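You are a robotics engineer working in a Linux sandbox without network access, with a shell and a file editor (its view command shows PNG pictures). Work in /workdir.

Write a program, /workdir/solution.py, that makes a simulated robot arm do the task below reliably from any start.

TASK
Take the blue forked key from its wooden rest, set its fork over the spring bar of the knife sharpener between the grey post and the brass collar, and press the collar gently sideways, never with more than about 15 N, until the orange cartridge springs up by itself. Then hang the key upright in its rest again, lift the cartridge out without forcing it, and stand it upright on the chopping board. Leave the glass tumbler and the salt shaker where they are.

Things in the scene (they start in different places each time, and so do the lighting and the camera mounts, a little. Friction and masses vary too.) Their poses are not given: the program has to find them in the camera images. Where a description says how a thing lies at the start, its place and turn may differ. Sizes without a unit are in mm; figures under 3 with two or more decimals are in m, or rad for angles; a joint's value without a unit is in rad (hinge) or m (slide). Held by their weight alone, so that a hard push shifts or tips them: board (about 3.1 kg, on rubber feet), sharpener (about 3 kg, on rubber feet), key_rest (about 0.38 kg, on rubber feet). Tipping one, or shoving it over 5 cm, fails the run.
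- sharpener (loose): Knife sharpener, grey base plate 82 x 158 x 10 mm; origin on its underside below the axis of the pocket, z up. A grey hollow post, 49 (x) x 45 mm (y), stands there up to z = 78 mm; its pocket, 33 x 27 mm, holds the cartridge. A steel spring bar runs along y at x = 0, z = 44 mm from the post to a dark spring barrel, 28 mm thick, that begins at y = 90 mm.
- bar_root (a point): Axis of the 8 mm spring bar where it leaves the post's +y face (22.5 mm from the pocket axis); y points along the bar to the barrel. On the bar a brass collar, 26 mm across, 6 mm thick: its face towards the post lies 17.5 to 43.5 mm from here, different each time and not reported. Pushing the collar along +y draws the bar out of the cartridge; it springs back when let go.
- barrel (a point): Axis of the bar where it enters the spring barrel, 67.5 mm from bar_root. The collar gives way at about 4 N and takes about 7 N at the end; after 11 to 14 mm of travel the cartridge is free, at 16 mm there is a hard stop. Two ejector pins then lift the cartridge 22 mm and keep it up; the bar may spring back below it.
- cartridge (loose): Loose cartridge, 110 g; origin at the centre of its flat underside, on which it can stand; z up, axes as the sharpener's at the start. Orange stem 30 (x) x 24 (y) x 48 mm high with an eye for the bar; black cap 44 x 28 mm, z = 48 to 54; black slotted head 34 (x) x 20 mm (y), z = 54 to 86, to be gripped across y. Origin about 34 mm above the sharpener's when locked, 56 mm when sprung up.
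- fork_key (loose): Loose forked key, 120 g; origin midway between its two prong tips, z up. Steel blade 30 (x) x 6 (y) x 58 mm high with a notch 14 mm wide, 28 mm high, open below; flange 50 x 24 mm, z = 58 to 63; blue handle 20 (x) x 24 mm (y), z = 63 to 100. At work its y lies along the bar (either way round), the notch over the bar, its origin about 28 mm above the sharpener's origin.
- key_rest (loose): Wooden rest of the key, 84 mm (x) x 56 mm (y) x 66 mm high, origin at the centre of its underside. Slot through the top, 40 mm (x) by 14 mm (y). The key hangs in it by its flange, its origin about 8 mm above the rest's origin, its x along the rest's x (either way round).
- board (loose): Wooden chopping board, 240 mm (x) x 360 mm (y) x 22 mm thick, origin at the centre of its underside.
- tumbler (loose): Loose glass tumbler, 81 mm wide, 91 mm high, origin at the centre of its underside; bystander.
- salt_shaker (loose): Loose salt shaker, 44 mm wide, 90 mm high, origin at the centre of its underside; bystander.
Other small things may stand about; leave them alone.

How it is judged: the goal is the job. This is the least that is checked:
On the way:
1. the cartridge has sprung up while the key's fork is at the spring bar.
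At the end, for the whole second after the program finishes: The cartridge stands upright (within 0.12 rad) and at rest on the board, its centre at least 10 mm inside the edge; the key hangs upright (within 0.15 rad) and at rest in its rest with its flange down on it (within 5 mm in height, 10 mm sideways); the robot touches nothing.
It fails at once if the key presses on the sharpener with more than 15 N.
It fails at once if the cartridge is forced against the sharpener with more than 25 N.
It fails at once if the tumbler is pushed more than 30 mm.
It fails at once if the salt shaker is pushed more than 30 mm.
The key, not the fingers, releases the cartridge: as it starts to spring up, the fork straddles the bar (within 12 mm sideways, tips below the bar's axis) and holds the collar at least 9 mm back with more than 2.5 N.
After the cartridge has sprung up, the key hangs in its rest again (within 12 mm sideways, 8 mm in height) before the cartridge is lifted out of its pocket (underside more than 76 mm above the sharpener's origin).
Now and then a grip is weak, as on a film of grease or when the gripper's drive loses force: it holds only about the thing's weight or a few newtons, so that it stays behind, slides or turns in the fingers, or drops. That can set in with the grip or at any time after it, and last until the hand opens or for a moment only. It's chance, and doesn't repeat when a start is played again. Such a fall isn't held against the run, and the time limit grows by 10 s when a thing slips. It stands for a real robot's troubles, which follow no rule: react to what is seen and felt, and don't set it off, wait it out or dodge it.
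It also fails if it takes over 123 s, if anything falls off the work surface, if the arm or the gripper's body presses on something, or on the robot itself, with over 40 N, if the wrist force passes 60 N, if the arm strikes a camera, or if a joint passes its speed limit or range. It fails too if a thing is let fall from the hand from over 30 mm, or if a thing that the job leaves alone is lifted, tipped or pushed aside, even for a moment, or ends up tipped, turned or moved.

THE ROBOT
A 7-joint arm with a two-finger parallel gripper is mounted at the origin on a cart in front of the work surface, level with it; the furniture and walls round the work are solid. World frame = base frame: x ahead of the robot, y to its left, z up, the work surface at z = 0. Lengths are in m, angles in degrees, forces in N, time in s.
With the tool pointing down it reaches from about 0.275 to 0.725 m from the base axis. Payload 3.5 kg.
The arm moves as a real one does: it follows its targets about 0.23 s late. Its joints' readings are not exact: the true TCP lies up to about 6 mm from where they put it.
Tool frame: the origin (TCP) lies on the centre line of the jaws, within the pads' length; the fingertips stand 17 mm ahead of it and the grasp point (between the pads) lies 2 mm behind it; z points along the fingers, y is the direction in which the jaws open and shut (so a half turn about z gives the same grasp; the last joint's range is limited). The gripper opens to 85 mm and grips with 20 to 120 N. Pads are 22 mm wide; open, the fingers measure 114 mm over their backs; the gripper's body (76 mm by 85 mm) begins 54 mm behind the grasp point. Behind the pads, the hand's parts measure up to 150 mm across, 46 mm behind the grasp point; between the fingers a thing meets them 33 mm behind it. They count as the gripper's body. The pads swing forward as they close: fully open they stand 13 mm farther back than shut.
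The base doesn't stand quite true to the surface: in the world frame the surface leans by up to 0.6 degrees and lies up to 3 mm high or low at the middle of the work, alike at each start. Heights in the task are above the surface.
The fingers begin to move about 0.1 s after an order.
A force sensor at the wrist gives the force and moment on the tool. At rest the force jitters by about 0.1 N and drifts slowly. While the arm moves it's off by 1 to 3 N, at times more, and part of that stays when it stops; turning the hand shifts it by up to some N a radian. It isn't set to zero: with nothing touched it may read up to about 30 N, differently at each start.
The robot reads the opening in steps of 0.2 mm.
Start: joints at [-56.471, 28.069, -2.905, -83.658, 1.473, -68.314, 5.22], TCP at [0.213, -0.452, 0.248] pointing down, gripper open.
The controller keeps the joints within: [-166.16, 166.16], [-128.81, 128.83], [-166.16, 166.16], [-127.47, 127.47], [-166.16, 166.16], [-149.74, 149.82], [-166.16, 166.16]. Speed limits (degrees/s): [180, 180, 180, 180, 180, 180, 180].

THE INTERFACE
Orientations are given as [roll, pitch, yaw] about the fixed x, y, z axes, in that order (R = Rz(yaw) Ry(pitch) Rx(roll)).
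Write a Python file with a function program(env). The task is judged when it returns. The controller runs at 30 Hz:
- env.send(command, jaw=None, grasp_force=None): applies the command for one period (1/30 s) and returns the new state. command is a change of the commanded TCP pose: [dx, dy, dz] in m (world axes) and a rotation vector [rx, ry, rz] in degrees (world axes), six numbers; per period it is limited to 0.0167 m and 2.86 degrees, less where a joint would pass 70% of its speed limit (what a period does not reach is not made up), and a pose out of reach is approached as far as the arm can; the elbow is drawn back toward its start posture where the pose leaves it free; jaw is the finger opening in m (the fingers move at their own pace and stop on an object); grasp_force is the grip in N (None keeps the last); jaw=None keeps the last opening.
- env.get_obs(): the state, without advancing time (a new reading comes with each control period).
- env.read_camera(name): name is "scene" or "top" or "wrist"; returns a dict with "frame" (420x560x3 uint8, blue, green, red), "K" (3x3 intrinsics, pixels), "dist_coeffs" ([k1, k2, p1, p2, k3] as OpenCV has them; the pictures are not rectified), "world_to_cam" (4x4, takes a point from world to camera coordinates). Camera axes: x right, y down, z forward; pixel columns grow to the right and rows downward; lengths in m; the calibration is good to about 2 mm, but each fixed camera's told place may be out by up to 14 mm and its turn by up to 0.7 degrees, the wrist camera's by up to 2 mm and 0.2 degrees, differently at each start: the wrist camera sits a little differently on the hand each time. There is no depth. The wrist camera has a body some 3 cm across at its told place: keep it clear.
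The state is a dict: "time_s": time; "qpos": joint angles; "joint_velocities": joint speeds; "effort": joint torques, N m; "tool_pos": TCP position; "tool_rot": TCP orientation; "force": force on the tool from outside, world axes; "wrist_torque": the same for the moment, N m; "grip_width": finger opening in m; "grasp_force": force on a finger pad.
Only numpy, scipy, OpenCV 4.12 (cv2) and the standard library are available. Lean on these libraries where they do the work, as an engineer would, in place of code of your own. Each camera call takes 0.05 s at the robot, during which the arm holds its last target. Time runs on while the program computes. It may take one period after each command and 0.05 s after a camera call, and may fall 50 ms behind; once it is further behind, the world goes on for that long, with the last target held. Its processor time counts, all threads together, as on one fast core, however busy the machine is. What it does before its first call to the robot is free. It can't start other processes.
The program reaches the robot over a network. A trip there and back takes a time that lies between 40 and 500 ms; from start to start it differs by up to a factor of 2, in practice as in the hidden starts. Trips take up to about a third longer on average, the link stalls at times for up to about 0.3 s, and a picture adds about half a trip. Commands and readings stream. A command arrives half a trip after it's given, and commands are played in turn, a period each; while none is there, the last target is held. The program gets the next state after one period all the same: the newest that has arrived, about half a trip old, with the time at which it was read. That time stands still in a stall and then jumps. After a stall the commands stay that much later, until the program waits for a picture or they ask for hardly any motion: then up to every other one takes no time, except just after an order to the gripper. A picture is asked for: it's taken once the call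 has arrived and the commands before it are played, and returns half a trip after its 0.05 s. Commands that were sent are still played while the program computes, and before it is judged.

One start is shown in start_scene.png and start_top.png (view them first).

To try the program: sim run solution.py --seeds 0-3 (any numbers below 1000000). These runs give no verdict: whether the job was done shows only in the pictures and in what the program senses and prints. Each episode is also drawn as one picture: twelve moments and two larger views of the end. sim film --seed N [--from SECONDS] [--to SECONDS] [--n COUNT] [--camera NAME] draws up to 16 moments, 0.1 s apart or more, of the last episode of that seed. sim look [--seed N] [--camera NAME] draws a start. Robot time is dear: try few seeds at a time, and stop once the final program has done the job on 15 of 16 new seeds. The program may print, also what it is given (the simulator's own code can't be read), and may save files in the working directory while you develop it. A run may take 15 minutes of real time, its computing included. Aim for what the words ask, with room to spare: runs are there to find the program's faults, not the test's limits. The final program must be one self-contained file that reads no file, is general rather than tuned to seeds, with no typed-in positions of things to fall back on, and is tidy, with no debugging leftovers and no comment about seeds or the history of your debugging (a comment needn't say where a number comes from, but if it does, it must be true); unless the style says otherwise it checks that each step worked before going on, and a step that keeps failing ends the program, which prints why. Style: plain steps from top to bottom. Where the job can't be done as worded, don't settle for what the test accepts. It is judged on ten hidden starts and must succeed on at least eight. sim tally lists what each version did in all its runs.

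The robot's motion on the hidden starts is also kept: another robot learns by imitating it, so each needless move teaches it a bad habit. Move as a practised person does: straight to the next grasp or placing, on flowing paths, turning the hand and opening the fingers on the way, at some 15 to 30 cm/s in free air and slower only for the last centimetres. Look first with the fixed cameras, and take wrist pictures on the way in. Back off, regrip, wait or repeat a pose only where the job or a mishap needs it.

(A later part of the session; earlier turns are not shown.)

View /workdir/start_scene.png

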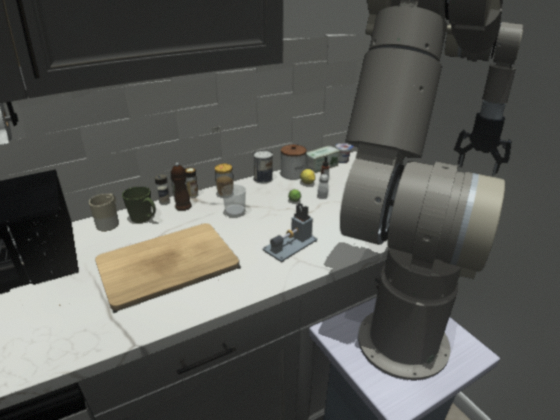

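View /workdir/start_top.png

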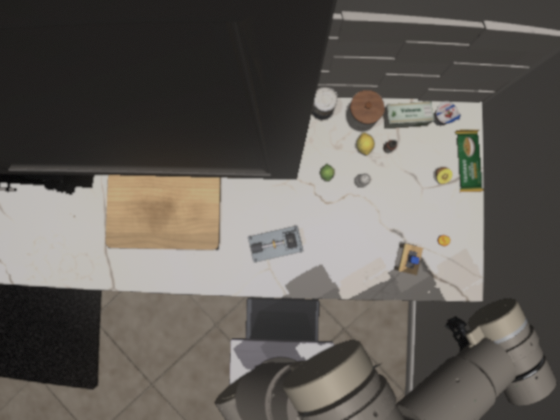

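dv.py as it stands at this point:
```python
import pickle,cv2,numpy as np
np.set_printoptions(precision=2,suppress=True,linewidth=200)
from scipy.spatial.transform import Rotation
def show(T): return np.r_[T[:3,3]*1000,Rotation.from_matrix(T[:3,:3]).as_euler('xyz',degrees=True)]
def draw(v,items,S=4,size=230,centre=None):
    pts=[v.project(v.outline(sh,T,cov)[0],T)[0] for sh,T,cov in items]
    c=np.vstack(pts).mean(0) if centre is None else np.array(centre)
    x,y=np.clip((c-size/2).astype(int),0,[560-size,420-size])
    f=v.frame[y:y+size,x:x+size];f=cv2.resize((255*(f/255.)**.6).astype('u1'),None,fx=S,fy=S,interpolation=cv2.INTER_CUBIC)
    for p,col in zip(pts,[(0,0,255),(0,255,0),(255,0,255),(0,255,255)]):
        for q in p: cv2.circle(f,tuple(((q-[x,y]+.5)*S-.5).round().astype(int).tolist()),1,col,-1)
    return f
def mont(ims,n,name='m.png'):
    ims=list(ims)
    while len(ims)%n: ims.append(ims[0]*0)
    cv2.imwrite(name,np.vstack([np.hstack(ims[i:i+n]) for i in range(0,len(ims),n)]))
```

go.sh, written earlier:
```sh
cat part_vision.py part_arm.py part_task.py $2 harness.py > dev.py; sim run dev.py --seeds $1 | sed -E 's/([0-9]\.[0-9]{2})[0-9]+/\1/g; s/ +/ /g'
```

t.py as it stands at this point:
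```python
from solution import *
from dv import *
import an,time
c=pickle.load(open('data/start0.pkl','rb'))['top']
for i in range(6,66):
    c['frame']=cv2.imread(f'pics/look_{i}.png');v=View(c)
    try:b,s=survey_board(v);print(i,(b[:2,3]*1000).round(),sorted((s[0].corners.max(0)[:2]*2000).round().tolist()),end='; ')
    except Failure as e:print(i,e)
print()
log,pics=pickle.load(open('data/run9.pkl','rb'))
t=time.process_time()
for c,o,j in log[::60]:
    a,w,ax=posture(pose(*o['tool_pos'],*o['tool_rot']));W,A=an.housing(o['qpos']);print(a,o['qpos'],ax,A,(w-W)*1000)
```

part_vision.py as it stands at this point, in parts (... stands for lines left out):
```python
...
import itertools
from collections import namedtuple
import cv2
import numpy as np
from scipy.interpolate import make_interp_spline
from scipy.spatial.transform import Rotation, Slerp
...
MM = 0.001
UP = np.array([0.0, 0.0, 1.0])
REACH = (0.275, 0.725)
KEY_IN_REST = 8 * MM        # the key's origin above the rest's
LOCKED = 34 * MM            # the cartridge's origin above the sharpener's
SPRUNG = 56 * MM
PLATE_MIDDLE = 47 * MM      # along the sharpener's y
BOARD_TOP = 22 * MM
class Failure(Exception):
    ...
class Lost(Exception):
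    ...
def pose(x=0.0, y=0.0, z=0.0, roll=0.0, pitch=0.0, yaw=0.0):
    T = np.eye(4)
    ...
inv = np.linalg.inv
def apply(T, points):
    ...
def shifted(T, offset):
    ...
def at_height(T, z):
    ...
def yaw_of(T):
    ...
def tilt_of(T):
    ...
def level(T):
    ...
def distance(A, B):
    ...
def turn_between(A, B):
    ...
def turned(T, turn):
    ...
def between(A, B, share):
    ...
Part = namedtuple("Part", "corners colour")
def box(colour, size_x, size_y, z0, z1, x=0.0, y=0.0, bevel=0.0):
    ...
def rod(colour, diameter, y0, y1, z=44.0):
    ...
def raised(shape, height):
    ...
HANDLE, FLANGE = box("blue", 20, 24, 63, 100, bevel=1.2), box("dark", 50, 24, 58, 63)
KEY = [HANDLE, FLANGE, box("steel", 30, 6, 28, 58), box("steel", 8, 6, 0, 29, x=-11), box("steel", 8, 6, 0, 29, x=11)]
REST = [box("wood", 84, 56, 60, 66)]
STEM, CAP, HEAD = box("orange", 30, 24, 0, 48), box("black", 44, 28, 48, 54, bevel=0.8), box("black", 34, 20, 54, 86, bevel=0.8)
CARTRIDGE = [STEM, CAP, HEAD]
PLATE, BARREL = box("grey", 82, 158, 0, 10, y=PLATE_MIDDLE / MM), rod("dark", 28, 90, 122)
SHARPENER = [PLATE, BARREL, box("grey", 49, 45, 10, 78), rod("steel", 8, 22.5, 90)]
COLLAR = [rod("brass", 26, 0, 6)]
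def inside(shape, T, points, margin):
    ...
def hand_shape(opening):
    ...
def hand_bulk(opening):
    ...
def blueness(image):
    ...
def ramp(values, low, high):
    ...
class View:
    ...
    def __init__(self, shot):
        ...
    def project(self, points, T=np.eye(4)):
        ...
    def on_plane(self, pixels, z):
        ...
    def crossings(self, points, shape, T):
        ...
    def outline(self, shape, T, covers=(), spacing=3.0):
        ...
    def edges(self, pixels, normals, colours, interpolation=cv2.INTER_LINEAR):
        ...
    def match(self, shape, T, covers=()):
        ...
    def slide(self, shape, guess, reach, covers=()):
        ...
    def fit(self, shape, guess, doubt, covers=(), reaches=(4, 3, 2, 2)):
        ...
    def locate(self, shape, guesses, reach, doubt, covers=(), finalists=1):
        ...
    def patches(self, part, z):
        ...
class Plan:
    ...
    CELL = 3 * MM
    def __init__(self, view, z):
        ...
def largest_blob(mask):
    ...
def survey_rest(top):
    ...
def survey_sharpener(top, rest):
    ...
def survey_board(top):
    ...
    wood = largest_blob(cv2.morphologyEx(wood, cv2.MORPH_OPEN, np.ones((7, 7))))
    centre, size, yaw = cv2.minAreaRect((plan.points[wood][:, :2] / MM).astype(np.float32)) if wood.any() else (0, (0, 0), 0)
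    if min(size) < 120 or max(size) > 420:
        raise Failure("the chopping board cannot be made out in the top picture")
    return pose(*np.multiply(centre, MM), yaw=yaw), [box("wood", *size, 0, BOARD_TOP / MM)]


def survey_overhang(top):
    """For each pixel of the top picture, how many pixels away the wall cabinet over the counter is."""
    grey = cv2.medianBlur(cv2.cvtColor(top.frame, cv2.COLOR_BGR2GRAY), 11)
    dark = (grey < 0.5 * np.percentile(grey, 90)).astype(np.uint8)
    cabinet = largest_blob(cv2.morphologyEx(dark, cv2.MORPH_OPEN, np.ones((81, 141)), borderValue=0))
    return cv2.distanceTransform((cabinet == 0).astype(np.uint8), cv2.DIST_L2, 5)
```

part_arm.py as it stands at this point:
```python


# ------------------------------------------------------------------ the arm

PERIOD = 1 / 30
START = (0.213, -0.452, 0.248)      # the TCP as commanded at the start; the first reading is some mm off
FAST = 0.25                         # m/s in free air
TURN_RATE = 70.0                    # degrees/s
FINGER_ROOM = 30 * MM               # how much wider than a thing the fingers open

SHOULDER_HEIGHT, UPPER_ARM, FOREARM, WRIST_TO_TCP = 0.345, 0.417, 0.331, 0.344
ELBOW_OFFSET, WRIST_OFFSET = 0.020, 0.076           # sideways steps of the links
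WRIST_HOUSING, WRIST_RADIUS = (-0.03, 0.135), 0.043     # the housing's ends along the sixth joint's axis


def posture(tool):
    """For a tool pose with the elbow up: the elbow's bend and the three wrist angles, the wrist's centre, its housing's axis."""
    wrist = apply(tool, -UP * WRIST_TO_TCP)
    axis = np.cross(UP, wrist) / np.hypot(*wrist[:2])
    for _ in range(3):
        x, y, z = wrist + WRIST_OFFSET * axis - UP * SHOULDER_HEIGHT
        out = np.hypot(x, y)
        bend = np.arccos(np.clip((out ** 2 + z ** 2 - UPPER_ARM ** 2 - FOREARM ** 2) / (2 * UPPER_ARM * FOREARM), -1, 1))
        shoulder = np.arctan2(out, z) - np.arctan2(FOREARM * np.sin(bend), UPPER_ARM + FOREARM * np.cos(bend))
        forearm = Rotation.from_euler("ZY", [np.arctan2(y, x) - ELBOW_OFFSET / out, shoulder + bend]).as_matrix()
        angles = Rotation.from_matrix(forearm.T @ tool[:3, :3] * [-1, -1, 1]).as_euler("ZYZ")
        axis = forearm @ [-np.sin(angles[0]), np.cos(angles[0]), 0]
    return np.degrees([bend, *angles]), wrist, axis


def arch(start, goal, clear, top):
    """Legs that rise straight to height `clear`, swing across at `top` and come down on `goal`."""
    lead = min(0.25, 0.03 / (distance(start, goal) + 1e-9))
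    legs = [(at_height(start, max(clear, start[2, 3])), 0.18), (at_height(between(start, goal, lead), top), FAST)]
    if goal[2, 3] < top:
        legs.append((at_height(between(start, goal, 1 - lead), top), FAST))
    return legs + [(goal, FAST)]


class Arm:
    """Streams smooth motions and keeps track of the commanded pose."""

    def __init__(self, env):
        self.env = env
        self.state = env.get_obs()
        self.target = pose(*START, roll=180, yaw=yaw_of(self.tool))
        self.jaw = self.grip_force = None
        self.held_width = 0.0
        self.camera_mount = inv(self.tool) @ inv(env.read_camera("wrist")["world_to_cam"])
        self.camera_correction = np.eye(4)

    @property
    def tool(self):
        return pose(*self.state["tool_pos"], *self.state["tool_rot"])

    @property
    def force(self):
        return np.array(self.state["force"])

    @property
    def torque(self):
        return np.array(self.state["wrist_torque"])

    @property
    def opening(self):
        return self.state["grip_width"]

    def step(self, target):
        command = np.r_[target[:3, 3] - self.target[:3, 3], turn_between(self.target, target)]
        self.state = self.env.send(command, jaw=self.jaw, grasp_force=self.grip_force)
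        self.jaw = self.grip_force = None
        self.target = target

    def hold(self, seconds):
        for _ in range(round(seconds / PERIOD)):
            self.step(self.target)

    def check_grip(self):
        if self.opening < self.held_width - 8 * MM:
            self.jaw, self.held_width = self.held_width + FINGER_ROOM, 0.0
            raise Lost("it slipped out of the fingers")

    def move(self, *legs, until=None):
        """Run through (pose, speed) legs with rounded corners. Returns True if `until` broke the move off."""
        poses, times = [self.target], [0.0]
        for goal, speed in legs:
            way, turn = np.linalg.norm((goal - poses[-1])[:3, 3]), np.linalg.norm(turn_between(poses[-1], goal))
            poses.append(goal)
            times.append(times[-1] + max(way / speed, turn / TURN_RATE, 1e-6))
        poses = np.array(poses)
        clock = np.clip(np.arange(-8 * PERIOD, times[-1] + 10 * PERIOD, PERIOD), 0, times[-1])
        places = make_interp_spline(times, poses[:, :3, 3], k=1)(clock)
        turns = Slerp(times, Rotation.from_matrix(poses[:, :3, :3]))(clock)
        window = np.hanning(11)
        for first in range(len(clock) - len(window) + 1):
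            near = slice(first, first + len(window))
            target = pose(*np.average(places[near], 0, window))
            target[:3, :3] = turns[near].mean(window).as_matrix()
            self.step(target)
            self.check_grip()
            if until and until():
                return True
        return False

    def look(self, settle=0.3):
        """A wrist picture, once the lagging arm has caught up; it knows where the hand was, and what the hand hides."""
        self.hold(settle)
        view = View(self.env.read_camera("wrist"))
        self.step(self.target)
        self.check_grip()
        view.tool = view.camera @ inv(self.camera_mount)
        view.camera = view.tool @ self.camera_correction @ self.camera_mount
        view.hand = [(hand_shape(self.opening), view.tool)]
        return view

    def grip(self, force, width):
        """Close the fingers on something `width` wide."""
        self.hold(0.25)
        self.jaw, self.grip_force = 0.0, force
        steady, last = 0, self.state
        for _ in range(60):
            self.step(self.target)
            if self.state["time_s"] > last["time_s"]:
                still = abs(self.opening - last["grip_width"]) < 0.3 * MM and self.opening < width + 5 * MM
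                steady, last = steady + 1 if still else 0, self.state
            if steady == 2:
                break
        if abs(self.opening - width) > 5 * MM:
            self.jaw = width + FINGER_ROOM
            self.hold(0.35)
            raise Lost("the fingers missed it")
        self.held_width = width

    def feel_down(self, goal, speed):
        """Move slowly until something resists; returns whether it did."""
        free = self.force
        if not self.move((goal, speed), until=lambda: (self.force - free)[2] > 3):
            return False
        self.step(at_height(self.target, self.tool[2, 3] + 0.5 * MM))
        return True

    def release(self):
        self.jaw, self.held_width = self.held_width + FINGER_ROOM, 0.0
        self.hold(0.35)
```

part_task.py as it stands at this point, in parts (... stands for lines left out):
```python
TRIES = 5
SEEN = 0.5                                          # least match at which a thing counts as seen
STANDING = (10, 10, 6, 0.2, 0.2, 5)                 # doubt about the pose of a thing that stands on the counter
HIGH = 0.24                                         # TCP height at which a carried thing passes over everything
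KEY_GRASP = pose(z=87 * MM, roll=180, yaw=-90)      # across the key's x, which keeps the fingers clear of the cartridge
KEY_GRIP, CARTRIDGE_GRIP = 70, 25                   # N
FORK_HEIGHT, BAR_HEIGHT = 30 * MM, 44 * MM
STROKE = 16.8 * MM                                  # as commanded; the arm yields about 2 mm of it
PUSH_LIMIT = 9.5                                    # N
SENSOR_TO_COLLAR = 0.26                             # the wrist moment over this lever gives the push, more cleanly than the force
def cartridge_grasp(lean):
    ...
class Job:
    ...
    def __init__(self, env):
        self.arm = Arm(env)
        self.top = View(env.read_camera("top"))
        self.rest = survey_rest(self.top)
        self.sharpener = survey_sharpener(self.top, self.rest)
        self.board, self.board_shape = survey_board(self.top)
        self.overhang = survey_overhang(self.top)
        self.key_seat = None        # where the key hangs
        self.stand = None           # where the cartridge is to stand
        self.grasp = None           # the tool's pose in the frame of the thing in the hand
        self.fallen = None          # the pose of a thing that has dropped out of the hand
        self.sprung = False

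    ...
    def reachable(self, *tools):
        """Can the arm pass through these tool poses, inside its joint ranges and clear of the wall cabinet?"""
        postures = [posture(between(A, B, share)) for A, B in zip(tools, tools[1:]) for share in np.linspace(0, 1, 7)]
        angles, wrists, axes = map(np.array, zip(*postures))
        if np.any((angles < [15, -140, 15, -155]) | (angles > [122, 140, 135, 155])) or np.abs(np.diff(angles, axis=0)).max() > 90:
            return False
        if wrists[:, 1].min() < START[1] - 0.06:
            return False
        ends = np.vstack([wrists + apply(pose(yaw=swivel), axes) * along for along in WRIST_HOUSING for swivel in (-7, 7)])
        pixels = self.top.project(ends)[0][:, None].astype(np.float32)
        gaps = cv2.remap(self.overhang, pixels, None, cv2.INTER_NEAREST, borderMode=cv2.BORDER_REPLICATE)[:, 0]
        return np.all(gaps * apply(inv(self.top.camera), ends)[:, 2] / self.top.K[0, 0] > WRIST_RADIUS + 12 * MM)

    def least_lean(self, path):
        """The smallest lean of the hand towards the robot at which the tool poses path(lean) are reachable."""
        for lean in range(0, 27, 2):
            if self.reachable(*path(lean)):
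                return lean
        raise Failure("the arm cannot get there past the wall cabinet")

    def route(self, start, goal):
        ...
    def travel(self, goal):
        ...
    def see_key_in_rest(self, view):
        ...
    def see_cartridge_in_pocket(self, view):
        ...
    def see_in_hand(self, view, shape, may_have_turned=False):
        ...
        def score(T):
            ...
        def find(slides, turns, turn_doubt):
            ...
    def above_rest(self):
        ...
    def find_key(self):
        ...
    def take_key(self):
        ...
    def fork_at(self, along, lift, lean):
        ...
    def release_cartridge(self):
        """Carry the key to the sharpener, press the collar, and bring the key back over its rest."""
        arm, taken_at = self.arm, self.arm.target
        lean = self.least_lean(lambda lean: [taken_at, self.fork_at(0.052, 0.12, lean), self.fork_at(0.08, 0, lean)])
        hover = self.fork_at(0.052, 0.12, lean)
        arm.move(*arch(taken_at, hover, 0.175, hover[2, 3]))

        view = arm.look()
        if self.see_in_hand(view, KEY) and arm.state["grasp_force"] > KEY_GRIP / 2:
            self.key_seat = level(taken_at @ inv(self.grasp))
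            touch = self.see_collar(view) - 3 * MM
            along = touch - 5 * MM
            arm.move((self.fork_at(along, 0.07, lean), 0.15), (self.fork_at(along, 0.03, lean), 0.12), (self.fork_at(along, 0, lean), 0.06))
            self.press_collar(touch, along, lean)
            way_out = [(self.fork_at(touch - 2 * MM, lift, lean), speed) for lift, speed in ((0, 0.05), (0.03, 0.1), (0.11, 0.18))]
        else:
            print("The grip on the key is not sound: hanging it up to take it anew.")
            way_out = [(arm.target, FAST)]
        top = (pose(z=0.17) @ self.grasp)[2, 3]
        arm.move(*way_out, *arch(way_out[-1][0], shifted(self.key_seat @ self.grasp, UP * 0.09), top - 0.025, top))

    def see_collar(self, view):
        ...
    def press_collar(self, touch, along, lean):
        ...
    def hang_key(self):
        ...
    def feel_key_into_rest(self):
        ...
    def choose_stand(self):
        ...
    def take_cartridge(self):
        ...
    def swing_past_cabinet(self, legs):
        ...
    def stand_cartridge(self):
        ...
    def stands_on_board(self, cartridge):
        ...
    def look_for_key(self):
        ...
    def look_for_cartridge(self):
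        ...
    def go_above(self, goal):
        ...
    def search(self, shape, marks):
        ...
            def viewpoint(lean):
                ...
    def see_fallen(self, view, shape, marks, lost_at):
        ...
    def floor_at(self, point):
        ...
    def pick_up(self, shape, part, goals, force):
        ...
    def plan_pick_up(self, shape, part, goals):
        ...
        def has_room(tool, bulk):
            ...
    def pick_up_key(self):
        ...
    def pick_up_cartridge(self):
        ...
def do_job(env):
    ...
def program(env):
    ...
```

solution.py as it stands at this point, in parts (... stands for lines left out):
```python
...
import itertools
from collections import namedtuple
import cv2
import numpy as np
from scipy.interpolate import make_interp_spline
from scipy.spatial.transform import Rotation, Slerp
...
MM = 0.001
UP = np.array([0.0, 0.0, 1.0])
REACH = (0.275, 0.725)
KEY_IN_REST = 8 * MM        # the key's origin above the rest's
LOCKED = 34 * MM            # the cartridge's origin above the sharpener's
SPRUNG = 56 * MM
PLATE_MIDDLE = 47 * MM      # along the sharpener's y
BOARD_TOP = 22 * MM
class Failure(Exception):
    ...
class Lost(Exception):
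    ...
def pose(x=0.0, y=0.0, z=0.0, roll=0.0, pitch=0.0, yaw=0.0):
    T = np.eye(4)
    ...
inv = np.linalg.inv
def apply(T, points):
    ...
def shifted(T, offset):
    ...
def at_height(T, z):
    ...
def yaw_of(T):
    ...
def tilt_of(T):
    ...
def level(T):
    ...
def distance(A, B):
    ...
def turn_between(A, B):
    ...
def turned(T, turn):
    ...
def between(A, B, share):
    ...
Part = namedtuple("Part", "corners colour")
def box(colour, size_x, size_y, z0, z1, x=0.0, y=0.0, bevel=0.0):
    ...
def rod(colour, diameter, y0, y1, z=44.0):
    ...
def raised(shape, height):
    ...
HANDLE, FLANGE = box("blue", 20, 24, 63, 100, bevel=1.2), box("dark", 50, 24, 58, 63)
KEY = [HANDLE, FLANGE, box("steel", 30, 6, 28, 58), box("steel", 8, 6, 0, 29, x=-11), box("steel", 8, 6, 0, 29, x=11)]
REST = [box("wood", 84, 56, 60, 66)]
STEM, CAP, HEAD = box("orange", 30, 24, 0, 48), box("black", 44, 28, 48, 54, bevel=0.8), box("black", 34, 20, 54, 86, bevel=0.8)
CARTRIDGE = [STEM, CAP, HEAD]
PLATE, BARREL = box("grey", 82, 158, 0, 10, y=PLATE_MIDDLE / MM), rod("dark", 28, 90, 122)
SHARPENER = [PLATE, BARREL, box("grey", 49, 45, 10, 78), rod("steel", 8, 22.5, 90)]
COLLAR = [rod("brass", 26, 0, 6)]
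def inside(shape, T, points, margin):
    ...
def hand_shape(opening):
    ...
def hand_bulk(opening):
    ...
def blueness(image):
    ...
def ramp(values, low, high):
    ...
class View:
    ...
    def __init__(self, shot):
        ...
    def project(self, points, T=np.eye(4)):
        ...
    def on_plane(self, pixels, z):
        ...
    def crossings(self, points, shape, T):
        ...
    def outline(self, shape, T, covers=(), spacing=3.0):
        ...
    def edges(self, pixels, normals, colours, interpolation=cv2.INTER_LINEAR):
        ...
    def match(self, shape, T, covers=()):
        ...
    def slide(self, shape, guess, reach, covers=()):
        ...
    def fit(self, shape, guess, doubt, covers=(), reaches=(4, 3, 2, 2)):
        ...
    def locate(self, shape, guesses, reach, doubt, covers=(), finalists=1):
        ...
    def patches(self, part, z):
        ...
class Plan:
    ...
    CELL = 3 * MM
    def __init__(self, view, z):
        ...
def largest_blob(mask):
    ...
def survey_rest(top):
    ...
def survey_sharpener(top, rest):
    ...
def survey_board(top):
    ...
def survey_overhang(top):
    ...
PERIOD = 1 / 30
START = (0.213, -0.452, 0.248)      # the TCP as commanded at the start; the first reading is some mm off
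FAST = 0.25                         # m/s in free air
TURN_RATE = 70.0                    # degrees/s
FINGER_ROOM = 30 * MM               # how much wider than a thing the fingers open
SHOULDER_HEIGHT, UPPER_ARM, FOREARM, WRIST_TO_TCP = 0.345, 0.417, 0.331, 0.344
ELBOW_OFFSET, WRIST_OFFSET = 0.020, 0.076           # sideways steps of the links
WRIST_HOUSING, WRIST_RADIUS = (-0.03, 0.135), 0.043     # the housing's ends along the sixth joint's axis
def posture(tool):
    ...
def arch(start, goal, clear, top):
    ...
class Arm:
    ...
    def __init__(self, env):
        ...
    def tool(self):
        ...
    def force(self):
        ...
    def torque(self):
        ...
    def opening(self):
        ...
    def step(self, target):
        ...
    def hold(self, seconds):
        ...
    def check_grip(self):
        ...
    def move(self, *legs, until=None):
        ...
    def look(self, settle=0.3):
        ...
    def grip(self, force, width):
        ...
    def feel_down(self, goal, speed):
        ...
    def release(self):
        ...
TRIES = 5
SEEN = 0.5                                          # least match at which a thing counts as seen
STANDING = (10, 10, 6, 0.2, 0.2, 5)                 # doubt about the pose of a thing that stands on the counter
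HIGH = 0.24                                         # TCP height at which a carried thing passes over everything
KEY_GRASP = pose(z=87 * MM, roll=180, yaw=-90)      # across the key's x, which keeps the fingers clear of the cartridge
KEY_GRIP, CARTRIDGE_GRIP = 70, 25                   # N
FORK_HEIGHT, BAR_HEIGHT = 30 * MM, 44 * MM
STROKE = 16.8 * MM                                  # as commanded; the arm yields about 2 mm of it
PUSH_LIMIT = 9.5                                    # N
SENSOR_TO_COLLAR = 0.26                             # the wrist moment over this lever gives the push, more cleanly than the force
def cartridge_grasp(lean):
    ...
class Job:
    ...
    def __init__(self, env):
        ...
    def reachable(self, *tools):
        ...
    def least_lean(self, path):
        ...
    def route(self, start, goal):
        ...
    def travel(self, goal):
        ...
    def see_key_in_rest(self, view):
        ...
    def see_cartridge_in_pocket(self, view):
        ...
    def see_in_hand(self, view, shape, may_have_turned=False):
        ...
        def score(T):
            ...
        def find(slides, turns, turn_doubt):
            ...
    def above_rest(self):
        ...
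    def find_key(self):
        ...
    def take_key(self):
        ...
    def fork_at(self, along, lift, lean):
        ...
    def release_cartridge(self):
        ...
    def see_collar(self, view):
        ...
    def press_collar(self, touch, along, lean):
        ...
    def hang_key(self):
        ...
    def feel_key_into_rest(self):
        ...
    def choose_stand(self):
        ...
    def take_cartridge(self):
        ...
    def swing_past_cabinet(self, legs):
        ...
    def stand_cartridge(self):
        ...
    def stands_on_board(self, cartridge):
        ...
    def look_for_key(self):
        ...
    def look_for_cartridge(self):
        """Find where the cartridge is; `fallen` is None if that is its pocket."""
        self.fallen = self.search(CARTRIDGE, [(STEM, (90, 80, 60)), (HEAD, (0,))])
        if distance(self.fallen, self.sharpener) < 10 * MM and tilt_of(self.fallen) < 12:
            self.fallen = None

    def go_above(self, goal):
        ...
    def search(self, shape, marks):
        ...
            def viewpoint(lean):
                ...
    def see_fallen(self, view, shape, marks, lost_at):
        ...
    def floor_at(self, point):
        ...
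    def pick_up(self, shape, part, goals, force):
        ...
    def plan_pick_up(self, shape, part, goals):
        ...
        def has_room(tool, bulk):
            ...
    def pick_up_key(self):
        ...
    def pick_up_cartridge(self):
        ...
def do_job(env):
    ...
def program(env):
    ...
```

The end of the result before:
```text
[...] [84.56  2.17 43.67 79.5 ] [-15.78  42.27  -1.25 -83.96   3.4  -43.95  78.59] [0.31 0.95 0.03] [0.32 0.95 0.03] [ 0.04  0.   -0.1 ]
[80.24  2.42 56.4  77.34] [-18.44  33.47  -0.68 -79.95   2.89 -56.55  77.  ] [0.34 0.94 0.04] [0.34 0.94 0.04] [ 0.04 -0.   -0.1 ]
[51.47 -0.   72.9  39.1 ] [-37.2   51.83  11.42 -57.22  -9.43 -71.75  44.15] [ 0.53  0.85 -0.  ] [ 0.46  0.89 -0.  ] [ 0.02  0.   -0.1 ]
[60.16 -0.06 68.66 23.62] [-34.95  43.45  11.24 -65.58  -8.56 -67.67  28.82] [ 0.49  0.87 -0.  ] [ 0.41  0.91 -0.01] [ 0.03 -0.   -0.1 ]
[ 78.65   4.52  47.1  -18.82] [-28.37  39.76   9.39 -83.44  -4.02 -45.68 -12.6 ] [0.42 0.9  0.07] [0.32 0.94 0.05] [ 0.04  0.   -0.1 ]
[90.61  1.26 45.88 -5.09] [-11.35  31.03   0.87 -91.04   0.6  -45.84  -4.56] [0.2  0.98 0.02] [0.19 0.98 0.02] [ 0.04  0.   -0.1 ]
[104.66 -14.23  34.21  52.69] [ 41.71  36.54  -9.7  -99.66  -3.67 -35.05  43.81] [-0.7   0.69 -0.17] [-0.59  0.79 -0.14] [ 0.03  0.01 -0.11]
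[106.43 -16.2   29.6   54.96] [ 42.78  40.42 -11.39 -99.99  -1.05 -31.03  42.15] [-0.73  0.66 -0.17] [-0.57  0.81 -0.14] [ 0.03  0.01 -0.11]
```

```bash
cd /workdir; sed -i 's/self\.fallen/self.loose/g; s/job\.fallen/job.loose/g; s/`fallen` is None/`loose` is None/; s/self.loose = None          # the pose of a thing that has dropped out of the hand/self.loose = None           # the pose of the key or cartridge, when it is neither in the hand nor in its holder/' part_task.py; sed -i 's/s\.fallen/s.loose/g' trace.py; cat part_vision.py part_arm.py part_task.py > solution.py
cat > t.py <<'E'
from solution import *
from dv import *
import time
d=pickle.load(open('data/start0.pkl','rb'))
class E:
    def get_obs(s):return d['obs']
    def read_camera(s,n):return d[n]
for i in range(6,66):
    d['top']['frame']=cv2.imread(f'pics/look_{i}.png');j=Job(E());j.grasp=KEY_GRASP;t=time.process_time()
    try:
        a=j.least_lean(lambda lean:[j.rest@pose(z=.008)@KEY_GRASP,j.fork_at(0.052,0.12,lean),j.fork_at(0.08,0,lean)])
        lifted,over=j.sharpener@pose(z=0.11),shifted(j.choose_stand(),UP*0.09)
        b=j.least_lean(lambda lean:[j.above_rest(),lifted@cartridge_grasp(lean)])
        c=j.least_lean(lambda lean:[over@cartridge_grasp(lean),j.choose_stand()@cartridge_grasp(lean)])
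        g=cartridge_grasp(max(b,c));L=arch(j.sharpener@pose(z=.081)@g,shifted(j.choose_stand()@g,UP*.03),.17,.185)
        M=j.swing_past_cabinet(L);print(i,a,b,c,round((L[1][0]-M[1][0])[0,3]*2500),round(time.process_time()-t,2),end=' | ')
    except Failure as e:print('\n',i,e,show(j.rest),show(j.sharpener))
E
python3 t.py; echo; sh go.sh 8,47
```

```text
6 0 0 0 0 0.06 | 7 14 10 0 90 0.29 | 8 2 0 0 0 0.06 | 9 2 0 0 15 0.09 | 10 6 4 4 15 0.17 | 11 4 4 0 0 0.14 | 12 14 18 0 0 0.3 | 13 0 0 0 0 0.07 | 14 0 0 0 0 0.07 | 15 0 0 0 0 0.07 | 16 0 0 0 0 0.06 | 17 10 10 0 0 0.18 | 18 6 4 0 15 0.26 | 
 19 the arm cannot get there past the wall cabinet [ 648.77 -255.79    0.      0.      0.     15.36] [ 610.64 -125.27    0.      0.      0.    -11.59]
20 0 4 0 0 0.05 | 21 0 0 0 0 0.07 | 22 6 0 0 45 0.18 | 23 6 2 0 60 0.19 | 24 0 0 0 0 0.06 | 25 4 0 0 0 0.08 | 26 2 2 0 0 0.07 | 27 2 0 0 0 0.08 | 28 0 0 0 0 0.07 | 29 0 0 0 0 0.06 | 30 6 0 0 90 0.24 | 31 10 0 0 75 0.22 | 32 2 4 0 0 0.08 | 33 0 0 0 0 0.06 | 34 10 12 0 0 0.18 | 35 0 0 0 0 0.04 | 36 10 6 0 105 0.25 | 37 2 0 0 0 0.06 | 38 0 0 0 0 0.04 | 39 14 20 0 0 0.28 | 40 0 0 0 0 0.07 | 41 6 10 0 0 0.18 | 42 0 0 0 0 0.05 | 43 0 2 0 0 0.06 | 44 0 0 0 0 0.05 | 45 2 2 0 0 0.08 | 46 0 0 0 0 0.05 | 47 4 8 0 0 0.14 | 48 0 0 0 0 0.03 | 49 0 0 0 0 0.04 | 50 0 0 0 0 0.04 | 51 0 0 0 0 0.08 | 52 8 0 0 90 0.31 | 
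 53 the wall cabinet is in the way to the board [ 551.12 -377.27    0.      0.      0.     14.53] [ 651.45 -210.88    0.      0.      0.    -19.  ]
54 0 0 0 0 0.1 | 55 0 0 0 0 0.08 | 56 12 6 0 135 0.47 | 57 4 0 0 0 0.09 | 58 0 0 0 0 0.08 | 59 0 0 0 0 0.04 | 60 0 0 0 0 0.07 | 61 6 8 0 0 0.19 | 62 2 6 0 0 0.1 | 63 6 0 0 45 0.28 | 64 0 0 0 0 0.08 | 65 0 0 0 0 0.06 | 
seed 8: ran (44.59 s, 1.59 s of it while the program computed)
 peaks (forces smoothed over 0.04 s; joint_speed as a share of its limit): {'wrist_N': 20.84, 'joint_speed': 0.33}
 printed:
 [3.4] see_key_in_rest (True, ([ 0.3, 0.2, 6.5, 0. , 0. , -0. ]), 0.93)
 [5.3] least_lean 0
 [8.6] see_in_hand (True, ([-0. , 0.4, 2.8, 0. , 0. , 0. ]), [0.69, 0.7])
 The grip on the key is not sound: hanging it up to take it anew.
 [11.3] see_in_hand (True, ([ 0. , 0.2, -0.6, 0. , 0. , 0. ]), [0.86, 0.87])
 [13.8] see_key_in_rest (True, ([ 1.1, -0.7, 7.9, 0. , 0. , -0.4]), 0.92)
 [16.0] least_lean 0
 [19.3] see_in_hand (True, ([ 0., 1., -1., -0., 0., 0.]), [0.73, 0.72])
 [19.3] see_collar (54.5, ([469.9, -28.2, -0. , 0. , 0. , 14.3]), [0.85, 0.72])
 [24.6] see_in_hand (True, ([-0. , -0.4, 0.5, 0. , 0. , 0. ]), [0.7, 0.7])
 [24.6] see_cartridge_in_pocket (([-0.6, -3.3, 56.4, -0.1, -0.8, 0.2]), 0.93)
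 [28.7] see_in_hand (True, ([ 0. , 0.2, -0.4, -0. , 0. , -0. ]), [0.88, 0.87])
 [31.1] see_key_in_rest (True, ([ 1.4, -0.5, 8. , 0. , 0. , -0.5]), 0.94)
 The cartridge has sprung up and the key hangs in its rest.
 [31.1] least_lean 0
 [31.1] least_lean 0
 [34.2] see_cartridge_in_pocket (([-1.4, -2.7, 54.5, -0.5, -0.4, 0.1]), 0.97)
 [38.8] see_in_hand (True, ([-2.4, -0. , 1.3, 0. , 0. , -0. ]), [0.72, 0.74])
 [43.1] stand_cartridge (([-1.6, -0.9, -1.7, -0.1, -1.1, -0.1]), 0.94)
 The cartridge stands on the board.
 saved run 16
seed 47: ran (24.22 s, 1.35 s of it while the program computed)
 peaks (forces smoothed over 0.04 s; joint_speed as a share of its limit): {'wrist_N': 11.83, 'joint_speed': 0.34}
 printed:
 [3.9] see_key_in_rest (True, ([ 0.1, -0.1, 6.9, 0. , 0. , -0. ]), 0.93)
 [6.0] least_lean 20
 [8.8] see_in_hand (True, ([ 0. , 1.8, -1. , 0. , 0. , -0. ]), [0.76, 0.77])
 [8.8] see_collar (58.7, ([ 625.7, -219.6, -1.7, 0. , 0. , -20.8]), [0.74, 0.57])
 [14.0] see_in_hand (True, ([-0. , -0.1, -0.2, -0. , 0. , -0. ]), [0.8, 0.82])
 [14.0] see_cartridge_in_pocket (([-1.7, -1.7, 58. , -0.1, 0.9, 0.3]), 0.85)
 [17.5] see_in_hand (True, ([ 0. , 0.5, -0.7, -0. , 0. , -0. ]), [0.87, 0.87])
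 [20.2] see_key_in_rest (True, ([ 0.3, 0.7, 6.4, 0. , 0. , -0.4]), 0.95)
 The cartridge has sprung up and the key hangs in its rest.
 [20.2] least_lean 24
 [20.2] least_lean 0
 [22.6] see_cartridge_in_pocket (([-0.4, -1.5, 60. , 0.4, -0.6, -0.1]), 0.96)
 Stopped: the wall cabinet is in the way to the board.
 saved run 15
seed 8 drawn, picture: /workdir/pics/film_19_8.png
seed 47 drawn, picture: /workdir/pics/film_19_47.png
2 run
```

```bash
cd /workdir; python3 -c "
from dv import *
log,pics=pickle.load(open('data/run16.pkl','rb'))
for c,o,j in log[::4]:
  if 4.9<o['time_s']<14.6: print(round(o['time_s'],2),o['tool_pos']*1000,o['force'],round(o['grip_width']*1000,1),round(o['grasp_force'],1))
mont([cv2.resize((255*(c['frame'][40:380,110:410]/255.)**.7).astype('u1'),None,fx=2,fy=2,interpolation=cv2.INTER_CUBIC) for n,c,o,k in [pics[3],pics[4],pics[6]]],3)
"
```

View /workdir/m.png

```text
4.94 [ 429.36 -388.82   94.95] [-1.97  3.69 15.42] 50.0 0.0
5.11 [ 429.21 -388.69   94.08] [-2.15  3.57 15.19] 38.0 0.0
5.22 [ 428.74 -388.55   93.63] [-4.22  4.24 17.22] 21.7 1.0
5.38 [ 429.26 -389.06   93.79] [-2.93  4.76 25.86] 19.1 69.5
5.51 [ 429.3  -389.04   93.47] [-1.4   3.21 19.09] 19.6 37.5
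5.64 [ 429.24 -388.69   93.09] [-0.9   2.89 16.75] 19.6 30.5
5.78 [ 428.91 -388.33   93.24] [-1.88  3.55 13.9 ] 19.6 30.1
5.89 [ 427.9  -387.47   96.33] [-2.1   3.57 13.1 ] 19.6 30.1
6.04 [ 427.94 -387.72  113.85] [-2.6   3.04 13.08] 19.6 30.0
6.16 [ 429.12 -388.74  133.82] [-1.58  3.6  13.92] 19.6 30.1
6.3 [ 428.91 -387.73  158.65] [-1.98  3.61 13.91] 19.6 30.1
6.44 [ 428.23 -381.9   186.73] [-2.32  2.61 13.81] 19.6 30.1
6.58 [ 429.81 -369.16  214.2 ] [-2.2  3.5 13.8] 19.6 30.1
6.69 [ 433.69 -351.55  231.13] [-1.25  2.89 14.45] 19.6 30.1
6.83 [ 434.97 -319.48  237.55] [-2.38  2.45 14.13] 19.6 30.1
6.97 [ 437.56 -285.11  239.53] [-1.8   2.74 14.19] 19.6 30.1
7.1 [ 439.83 -254.15  240.14] [-1.88  3.71 14.05] 19.6 30.1
7.24 [ 442.37 -218.9   240.41] [-1.81  2.26 13.54] 19.6 30.1
7.37 [ 444.58 -187.72  240.52] [-1.79  2.37 12.88] 19.6 30.1
7.48 [ 446.18 -159.14  240.66] [-1.9   3.   14.87] 19.6 30.1
7.64 [ 448.92 -119.42  240.63] [-1.69  2.85 13.69] 19.6 30.1
7.77 [451.16 -88.34 240.67] [-0.9   3.15 14.35] 19.6 30.1
7.9 [453.53 -55.15 240.7 ] [-1.12  1.99 13.5 ] 19.6 30.1
8.03 [455.89 -22.23 240.72] [-1.34  2.71 13.9 ] 19.6 30.1
8.17 [457.49   4.33 240.56] [-1.37  2.64 14.37] 19.6 30.1
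8.87 [457.25  21.76 237.37] [-0.93  2.   14.09] 19.6 30.1
9.01 [457.25  21.94 237.33] [-0.77  1.89 14.13] 19.6 30.1
9.12 [457.27  21.98 237.31] [-0.8   1.69 14.13] 19.6 30.1
9.26 [457.25  20.88 238.12] [-1.    3.   13.63] 19.6 30.1
9.41 [455.99   6.11 244.18] [-0.67  2.67 13.57] 19.6 30.1
9.5 [455.78 -10.91 249.73] [-1.65  3.86 14.44] 19.6 30.1
9.67 [453.65 -48.66 254.88] [-1.26  1.58 14.72] 19.6 30.1
9.78 [451.77 -74.92 255.55] [-1.04  2.39 14.52] 19.6 30.1
9.92 [ 449.26 -109.84  255.67] [-1.38  2.99 13.97] 19.6 30.1
10.07 [ 446.65 -147.07  255.69] [-1.48  2.53 14.34] 19.6 30.0
10.2 [ 444.31 -180.21  255.62] [-1.23  2.78 13.9 ] 19.6 30.0
10.3 [ 442.56 -205.08  255.56] [-1.32  3.59 14.59] 19.6 30.0
10.45 [ 439.17 -243.3   255.65] [-1.78  2.77 13.85] 19.6 30.1
10.59 [ 436.74 -278.13  255.44] [-1.64  3.28 14.05] 19.6 30.0
10.69 [ 435.21 -302.57  255.17] [-2.12  4.24 14.45] 19.6 30.0
10.86 [ 432.7  -340.93  251.26] [-2.1   2.84 14.73] 19.6 30.1
11.58 [ 429.65 -388.77  182.79] [-1.82  3.55 13.96] 19.6 30.1
11.69 [ 429.48 -388.84  182.02] [-2.02  3.49 13.89] 19.6 30.1
11.85 [ 429.29 -388.97  181.51] [-1.96  3.6  14.  ] 19.6 30.1
11.98 [ 429.26 -389.15  181.11] [-1.86  3.63 14.33] 19.6 30.1
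12.12 [ 429.53 -389.45  177.  ] [-2.35  3.83 14.7 ] 19.6 30.1
12.24 [ 429.26 -389.25  168.08] [-2.17  3.31 14.36] 19.6 30.1
12.38 [ 429.01 -389.1   154.71] [-1.57  3.27 14.32] 19.6 30.1
12.47 [ 429.05 -389.17  145.9 ] [-1.42  3.5  14.57] 19.6 30.1
12.63 [ 429.14 -389.24  130.42] [-2.25  3.86 14.06] 19.6 30.1
12.78 [ 429.15 -389.24  116.45] [-1.98  3.89 14.04] 19.6 30.1
12.92 [ 428.9  -389.    104.42] [-1.64  4.02 13.11] 19.6 30.1
13.04 [ 428.99 -389.14   98.13] [-1.85  3.41 13.41] 19.6 30.1
13.17 [ 429.11 -389.26   94.68] [-1.85  3.68 13.69] 19.6 30.1
13.32 [ 429.16 -389.32   93.13] [-2.24  4.21 16.26] 19.6 30.4
13.85 [ 428.82 -389.03   91.5 ] [-2.05  3.85 15.41] 50.0 0.0
14.0 [ 428.78 -389.02   91.41] [-1.98  3.85 15.29] 50.0 0.0
14.12 [ 428.81 -389.02   91.53] [-2.1   3.87 15.33] 50.0 0.0
14.25 [ 429.05 -389.21   92.06] [-1.96  3.82 15.1 ] 50.0 0.0
14.35 [ 429.35 -389.41   92.62] [-1.93  3.69 15.29] 50.0 0.0
14.53 [ 428.71 -388.93   93.98] [-1.93  3.94 15.09] 50.0 0.0
```

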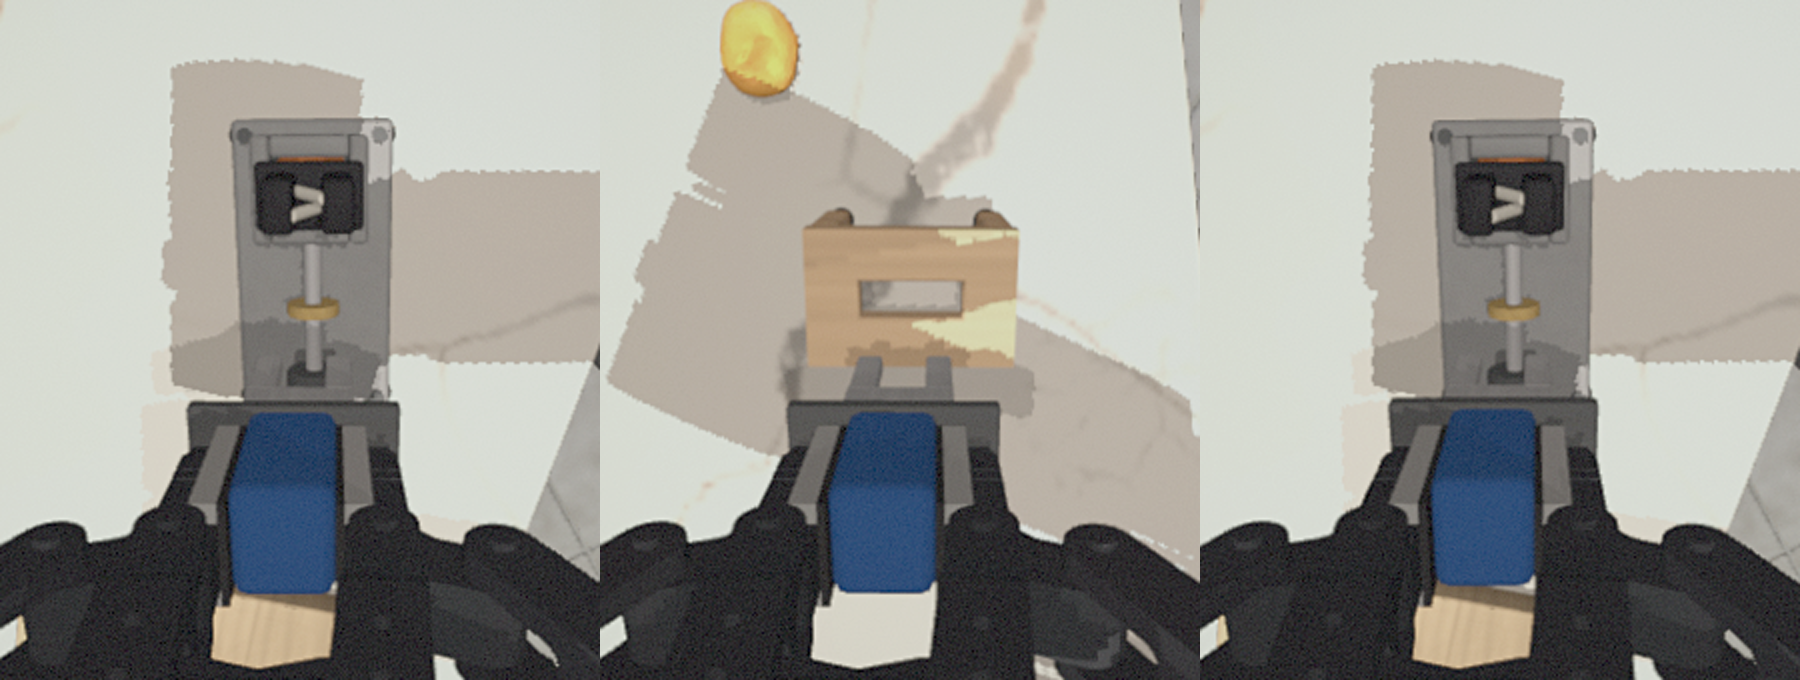

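```bash
cd /workdir; python3 - <<'E'
s=open('part_vision.py').read()
a=s.index('def survey_overhang')
s=s[:a]+'''def survey_cabinet(top):
    """The near right corner of the dark wall cabinet over the counter, at the height at which the wrist passes it."""
    grey = cv2.medianBlur(cv2.cvtColor(top.frame, cv2.COLOR_BGR2GRAY), 11)
    dark = (grey < 0.5 * np.percentile(grey, 90)).astype(np.uint8)
    rows, columns = np.nonzero(largest_blob(cv2.morphologyEx(dark, cv2.MORPH_OPEN, np.ones((81, 141)), borderValue=0)))
    if len(rows) == 0:
        raise Failure("the wall cabinet cannot be made out in the top picture")
    points = top.on_plane(np.c_[columns, rows][rows > rows.max() - 10] + 1.0, 0.52)
    return pose(points[:, 0].min(), points[:, 1].min())
'''
open('part_vision.py','w').write(s)
s=open('part_arm.py').read()
s=s.replace("        self.held_width = 0.0\n        self.camera_mount","        self.held_width = self.held_force = 0.0\n        self.grip_faltered = False\n        self.camera_mount")
s=s.replace('''    def check_grip(self):
''','''    def check_grip(self):
        """Squeeze harder if the force on the pads sags; raise Lost if the fingers have closed on nothing."""
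        if self.held_width and not self.grip_faltered and self.state["grasp_force"] < 0.6 * self.held_force:
            self.grip_faltered, self.grip_force = True, 120
''')
s=s.replace("        self.held_width = width\n","        self.held_width, self.held_force, self.grip_faltered = width, self.state[\"grasp_force\"], False\n")
open('part_arm.py','w').write(s)
s=open('part_task.py').read()
s=s.replace("self.overhang = survey_overhang(self.top)","self.cabinet = survey_cabinet(top)")
s=s.replace("self.top = View","top = View").replace("(self.top","(top")
s=s.replace("self.top.camera, self.sharpener, self.board = (shifted(T, error) for T in (top.camera, self.sharpener, self.board))","self.sharpener, self.board, self.cabinet = (shifted(T, error) for T in (self.sharpener, self.board, self.cabinet))")
a=s.index("        ends = np.vstack(");b=s.index("    def least_lean")
s=s[:a]+'''        housing = np.vstack([wrists + apply(pose(yaw=swivel), axes * along + np.cross(axes, UP) * WRIST_RADIUS)
                             for along in np.linspace(*WRIST_HOUSING, 6) for swivel in (-7, 7)])
        return not np.all(housing[:, :2] > self.cabinet[:2, 3] - 0.02, axis=1).any()

'''+s[b:]
a=s.index("        arm.move(*arch(taken_at, hover");b=s.index("            self.key_seat = level(taken_at")
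s=s[:a]+'''        faltered = arm.move(*arch(taken_at, hover, 0.175, hover[2, 3]), until=lambda: arm.grip_faltered)
        if faltered and arm.target[2, 3] < taken_at[2, 3] + 0.05:
            print("The grip on the key gave way while it was still in its slot: taking it anew.")
            arm.move((taken_at, 0.06))
            return False

        if not faltered and self.see_in_hand(view := arm.look(), KEY) and not arm.grip_faltered:
'''+s[b:]
s=s.replace('''top - 0.025, top))
''','''top - 0.025, top))
        return True
''')
open('part_task.py','w').write(s)
E
sed -n '/def take_key/,/def see_collar/p' part_task.py
```

```text
    def take_key(self):
        self.grasp = KEY_GRASP
        grip = self.key_seat @ KEY_GRASP
        self.arm.move((shifted(grip, UP * 0.03), 0.15), (grip, 0.08))
        self.arm.grip(KEY_GRIP, 20 * MM)

    def fork_at(self, along, lift, lean):
        """Tool pose for the fork `along` the bar, drawn back by `lift`, and rolled about the bar by `lean`."""
        return self.sharpener @ pose(y=along, z=BAR_HEIGHT, pitch=-lean) @ pose(z=FORK_HEIGHT - BAR_HEIGHT + lift) @ self.grasp

    def release_cartridge(self):
        """Carry the key to the sharpener, press the collar, and bring the key back over its rest."""
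        arm, taken_at = self.arm, self.arm.target
        lean = self.least_lean(lambda lean: [taken_at, self.fork_at(0.052, 0.12, lean), self.fork_at(0.08, 0, lean)])
        hover = self.fork_at(0.052, 0.12, lean)
        faltered = arm.move(*arch(taken_at, hover, 0.175, hover[2, 3]), until=lambda: arm.grip_faltered)
        if faltered and arm.target[2, 3] < taken_at[2, 3] + 0.05:
            print("The grip on the key gave way while it was still in its slot: taking it anew.")
            arm.move((taken_at, 0.06))
            return False

        if not faltered and self.see_in_hand(view := arm.look(), KEY) and not arm.grip_faltered:
            self.key_seat = level(taken_at @ inv(self.grasp))
            touch = self.see_collar(view) - 3 * MM
            along = touch - 5 * MM
            arm.move((self.fork_at(along, 0.07, lean), 0.15), (self.fork_at(along, 0.03, lean), 0.12), (self.fork_at(along, 0, lean), 0.06))
            self.press_collar(touch, along, lean)
            way_out = [(self.fork_at(touch - 2 * MM, lift, lean), speed) for lift, speed in ((0, 0.05), (0.03, 0.1), (0.11, 0.18))]
        else:
            print("The grip on the key is not sound: hanging it up to take it anew.")
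            way_out = [(arm.target, FAST)]
        top = (pose(z=0.17) @ self.grasp)[2, 3]
        arm.move(*way_out, *arch(way_out[-1][0], shifted(self.key_seat @ self.grasp, UP * 0.09), top - 0.025, top))
        return True

    def see_collar(self, view):
```

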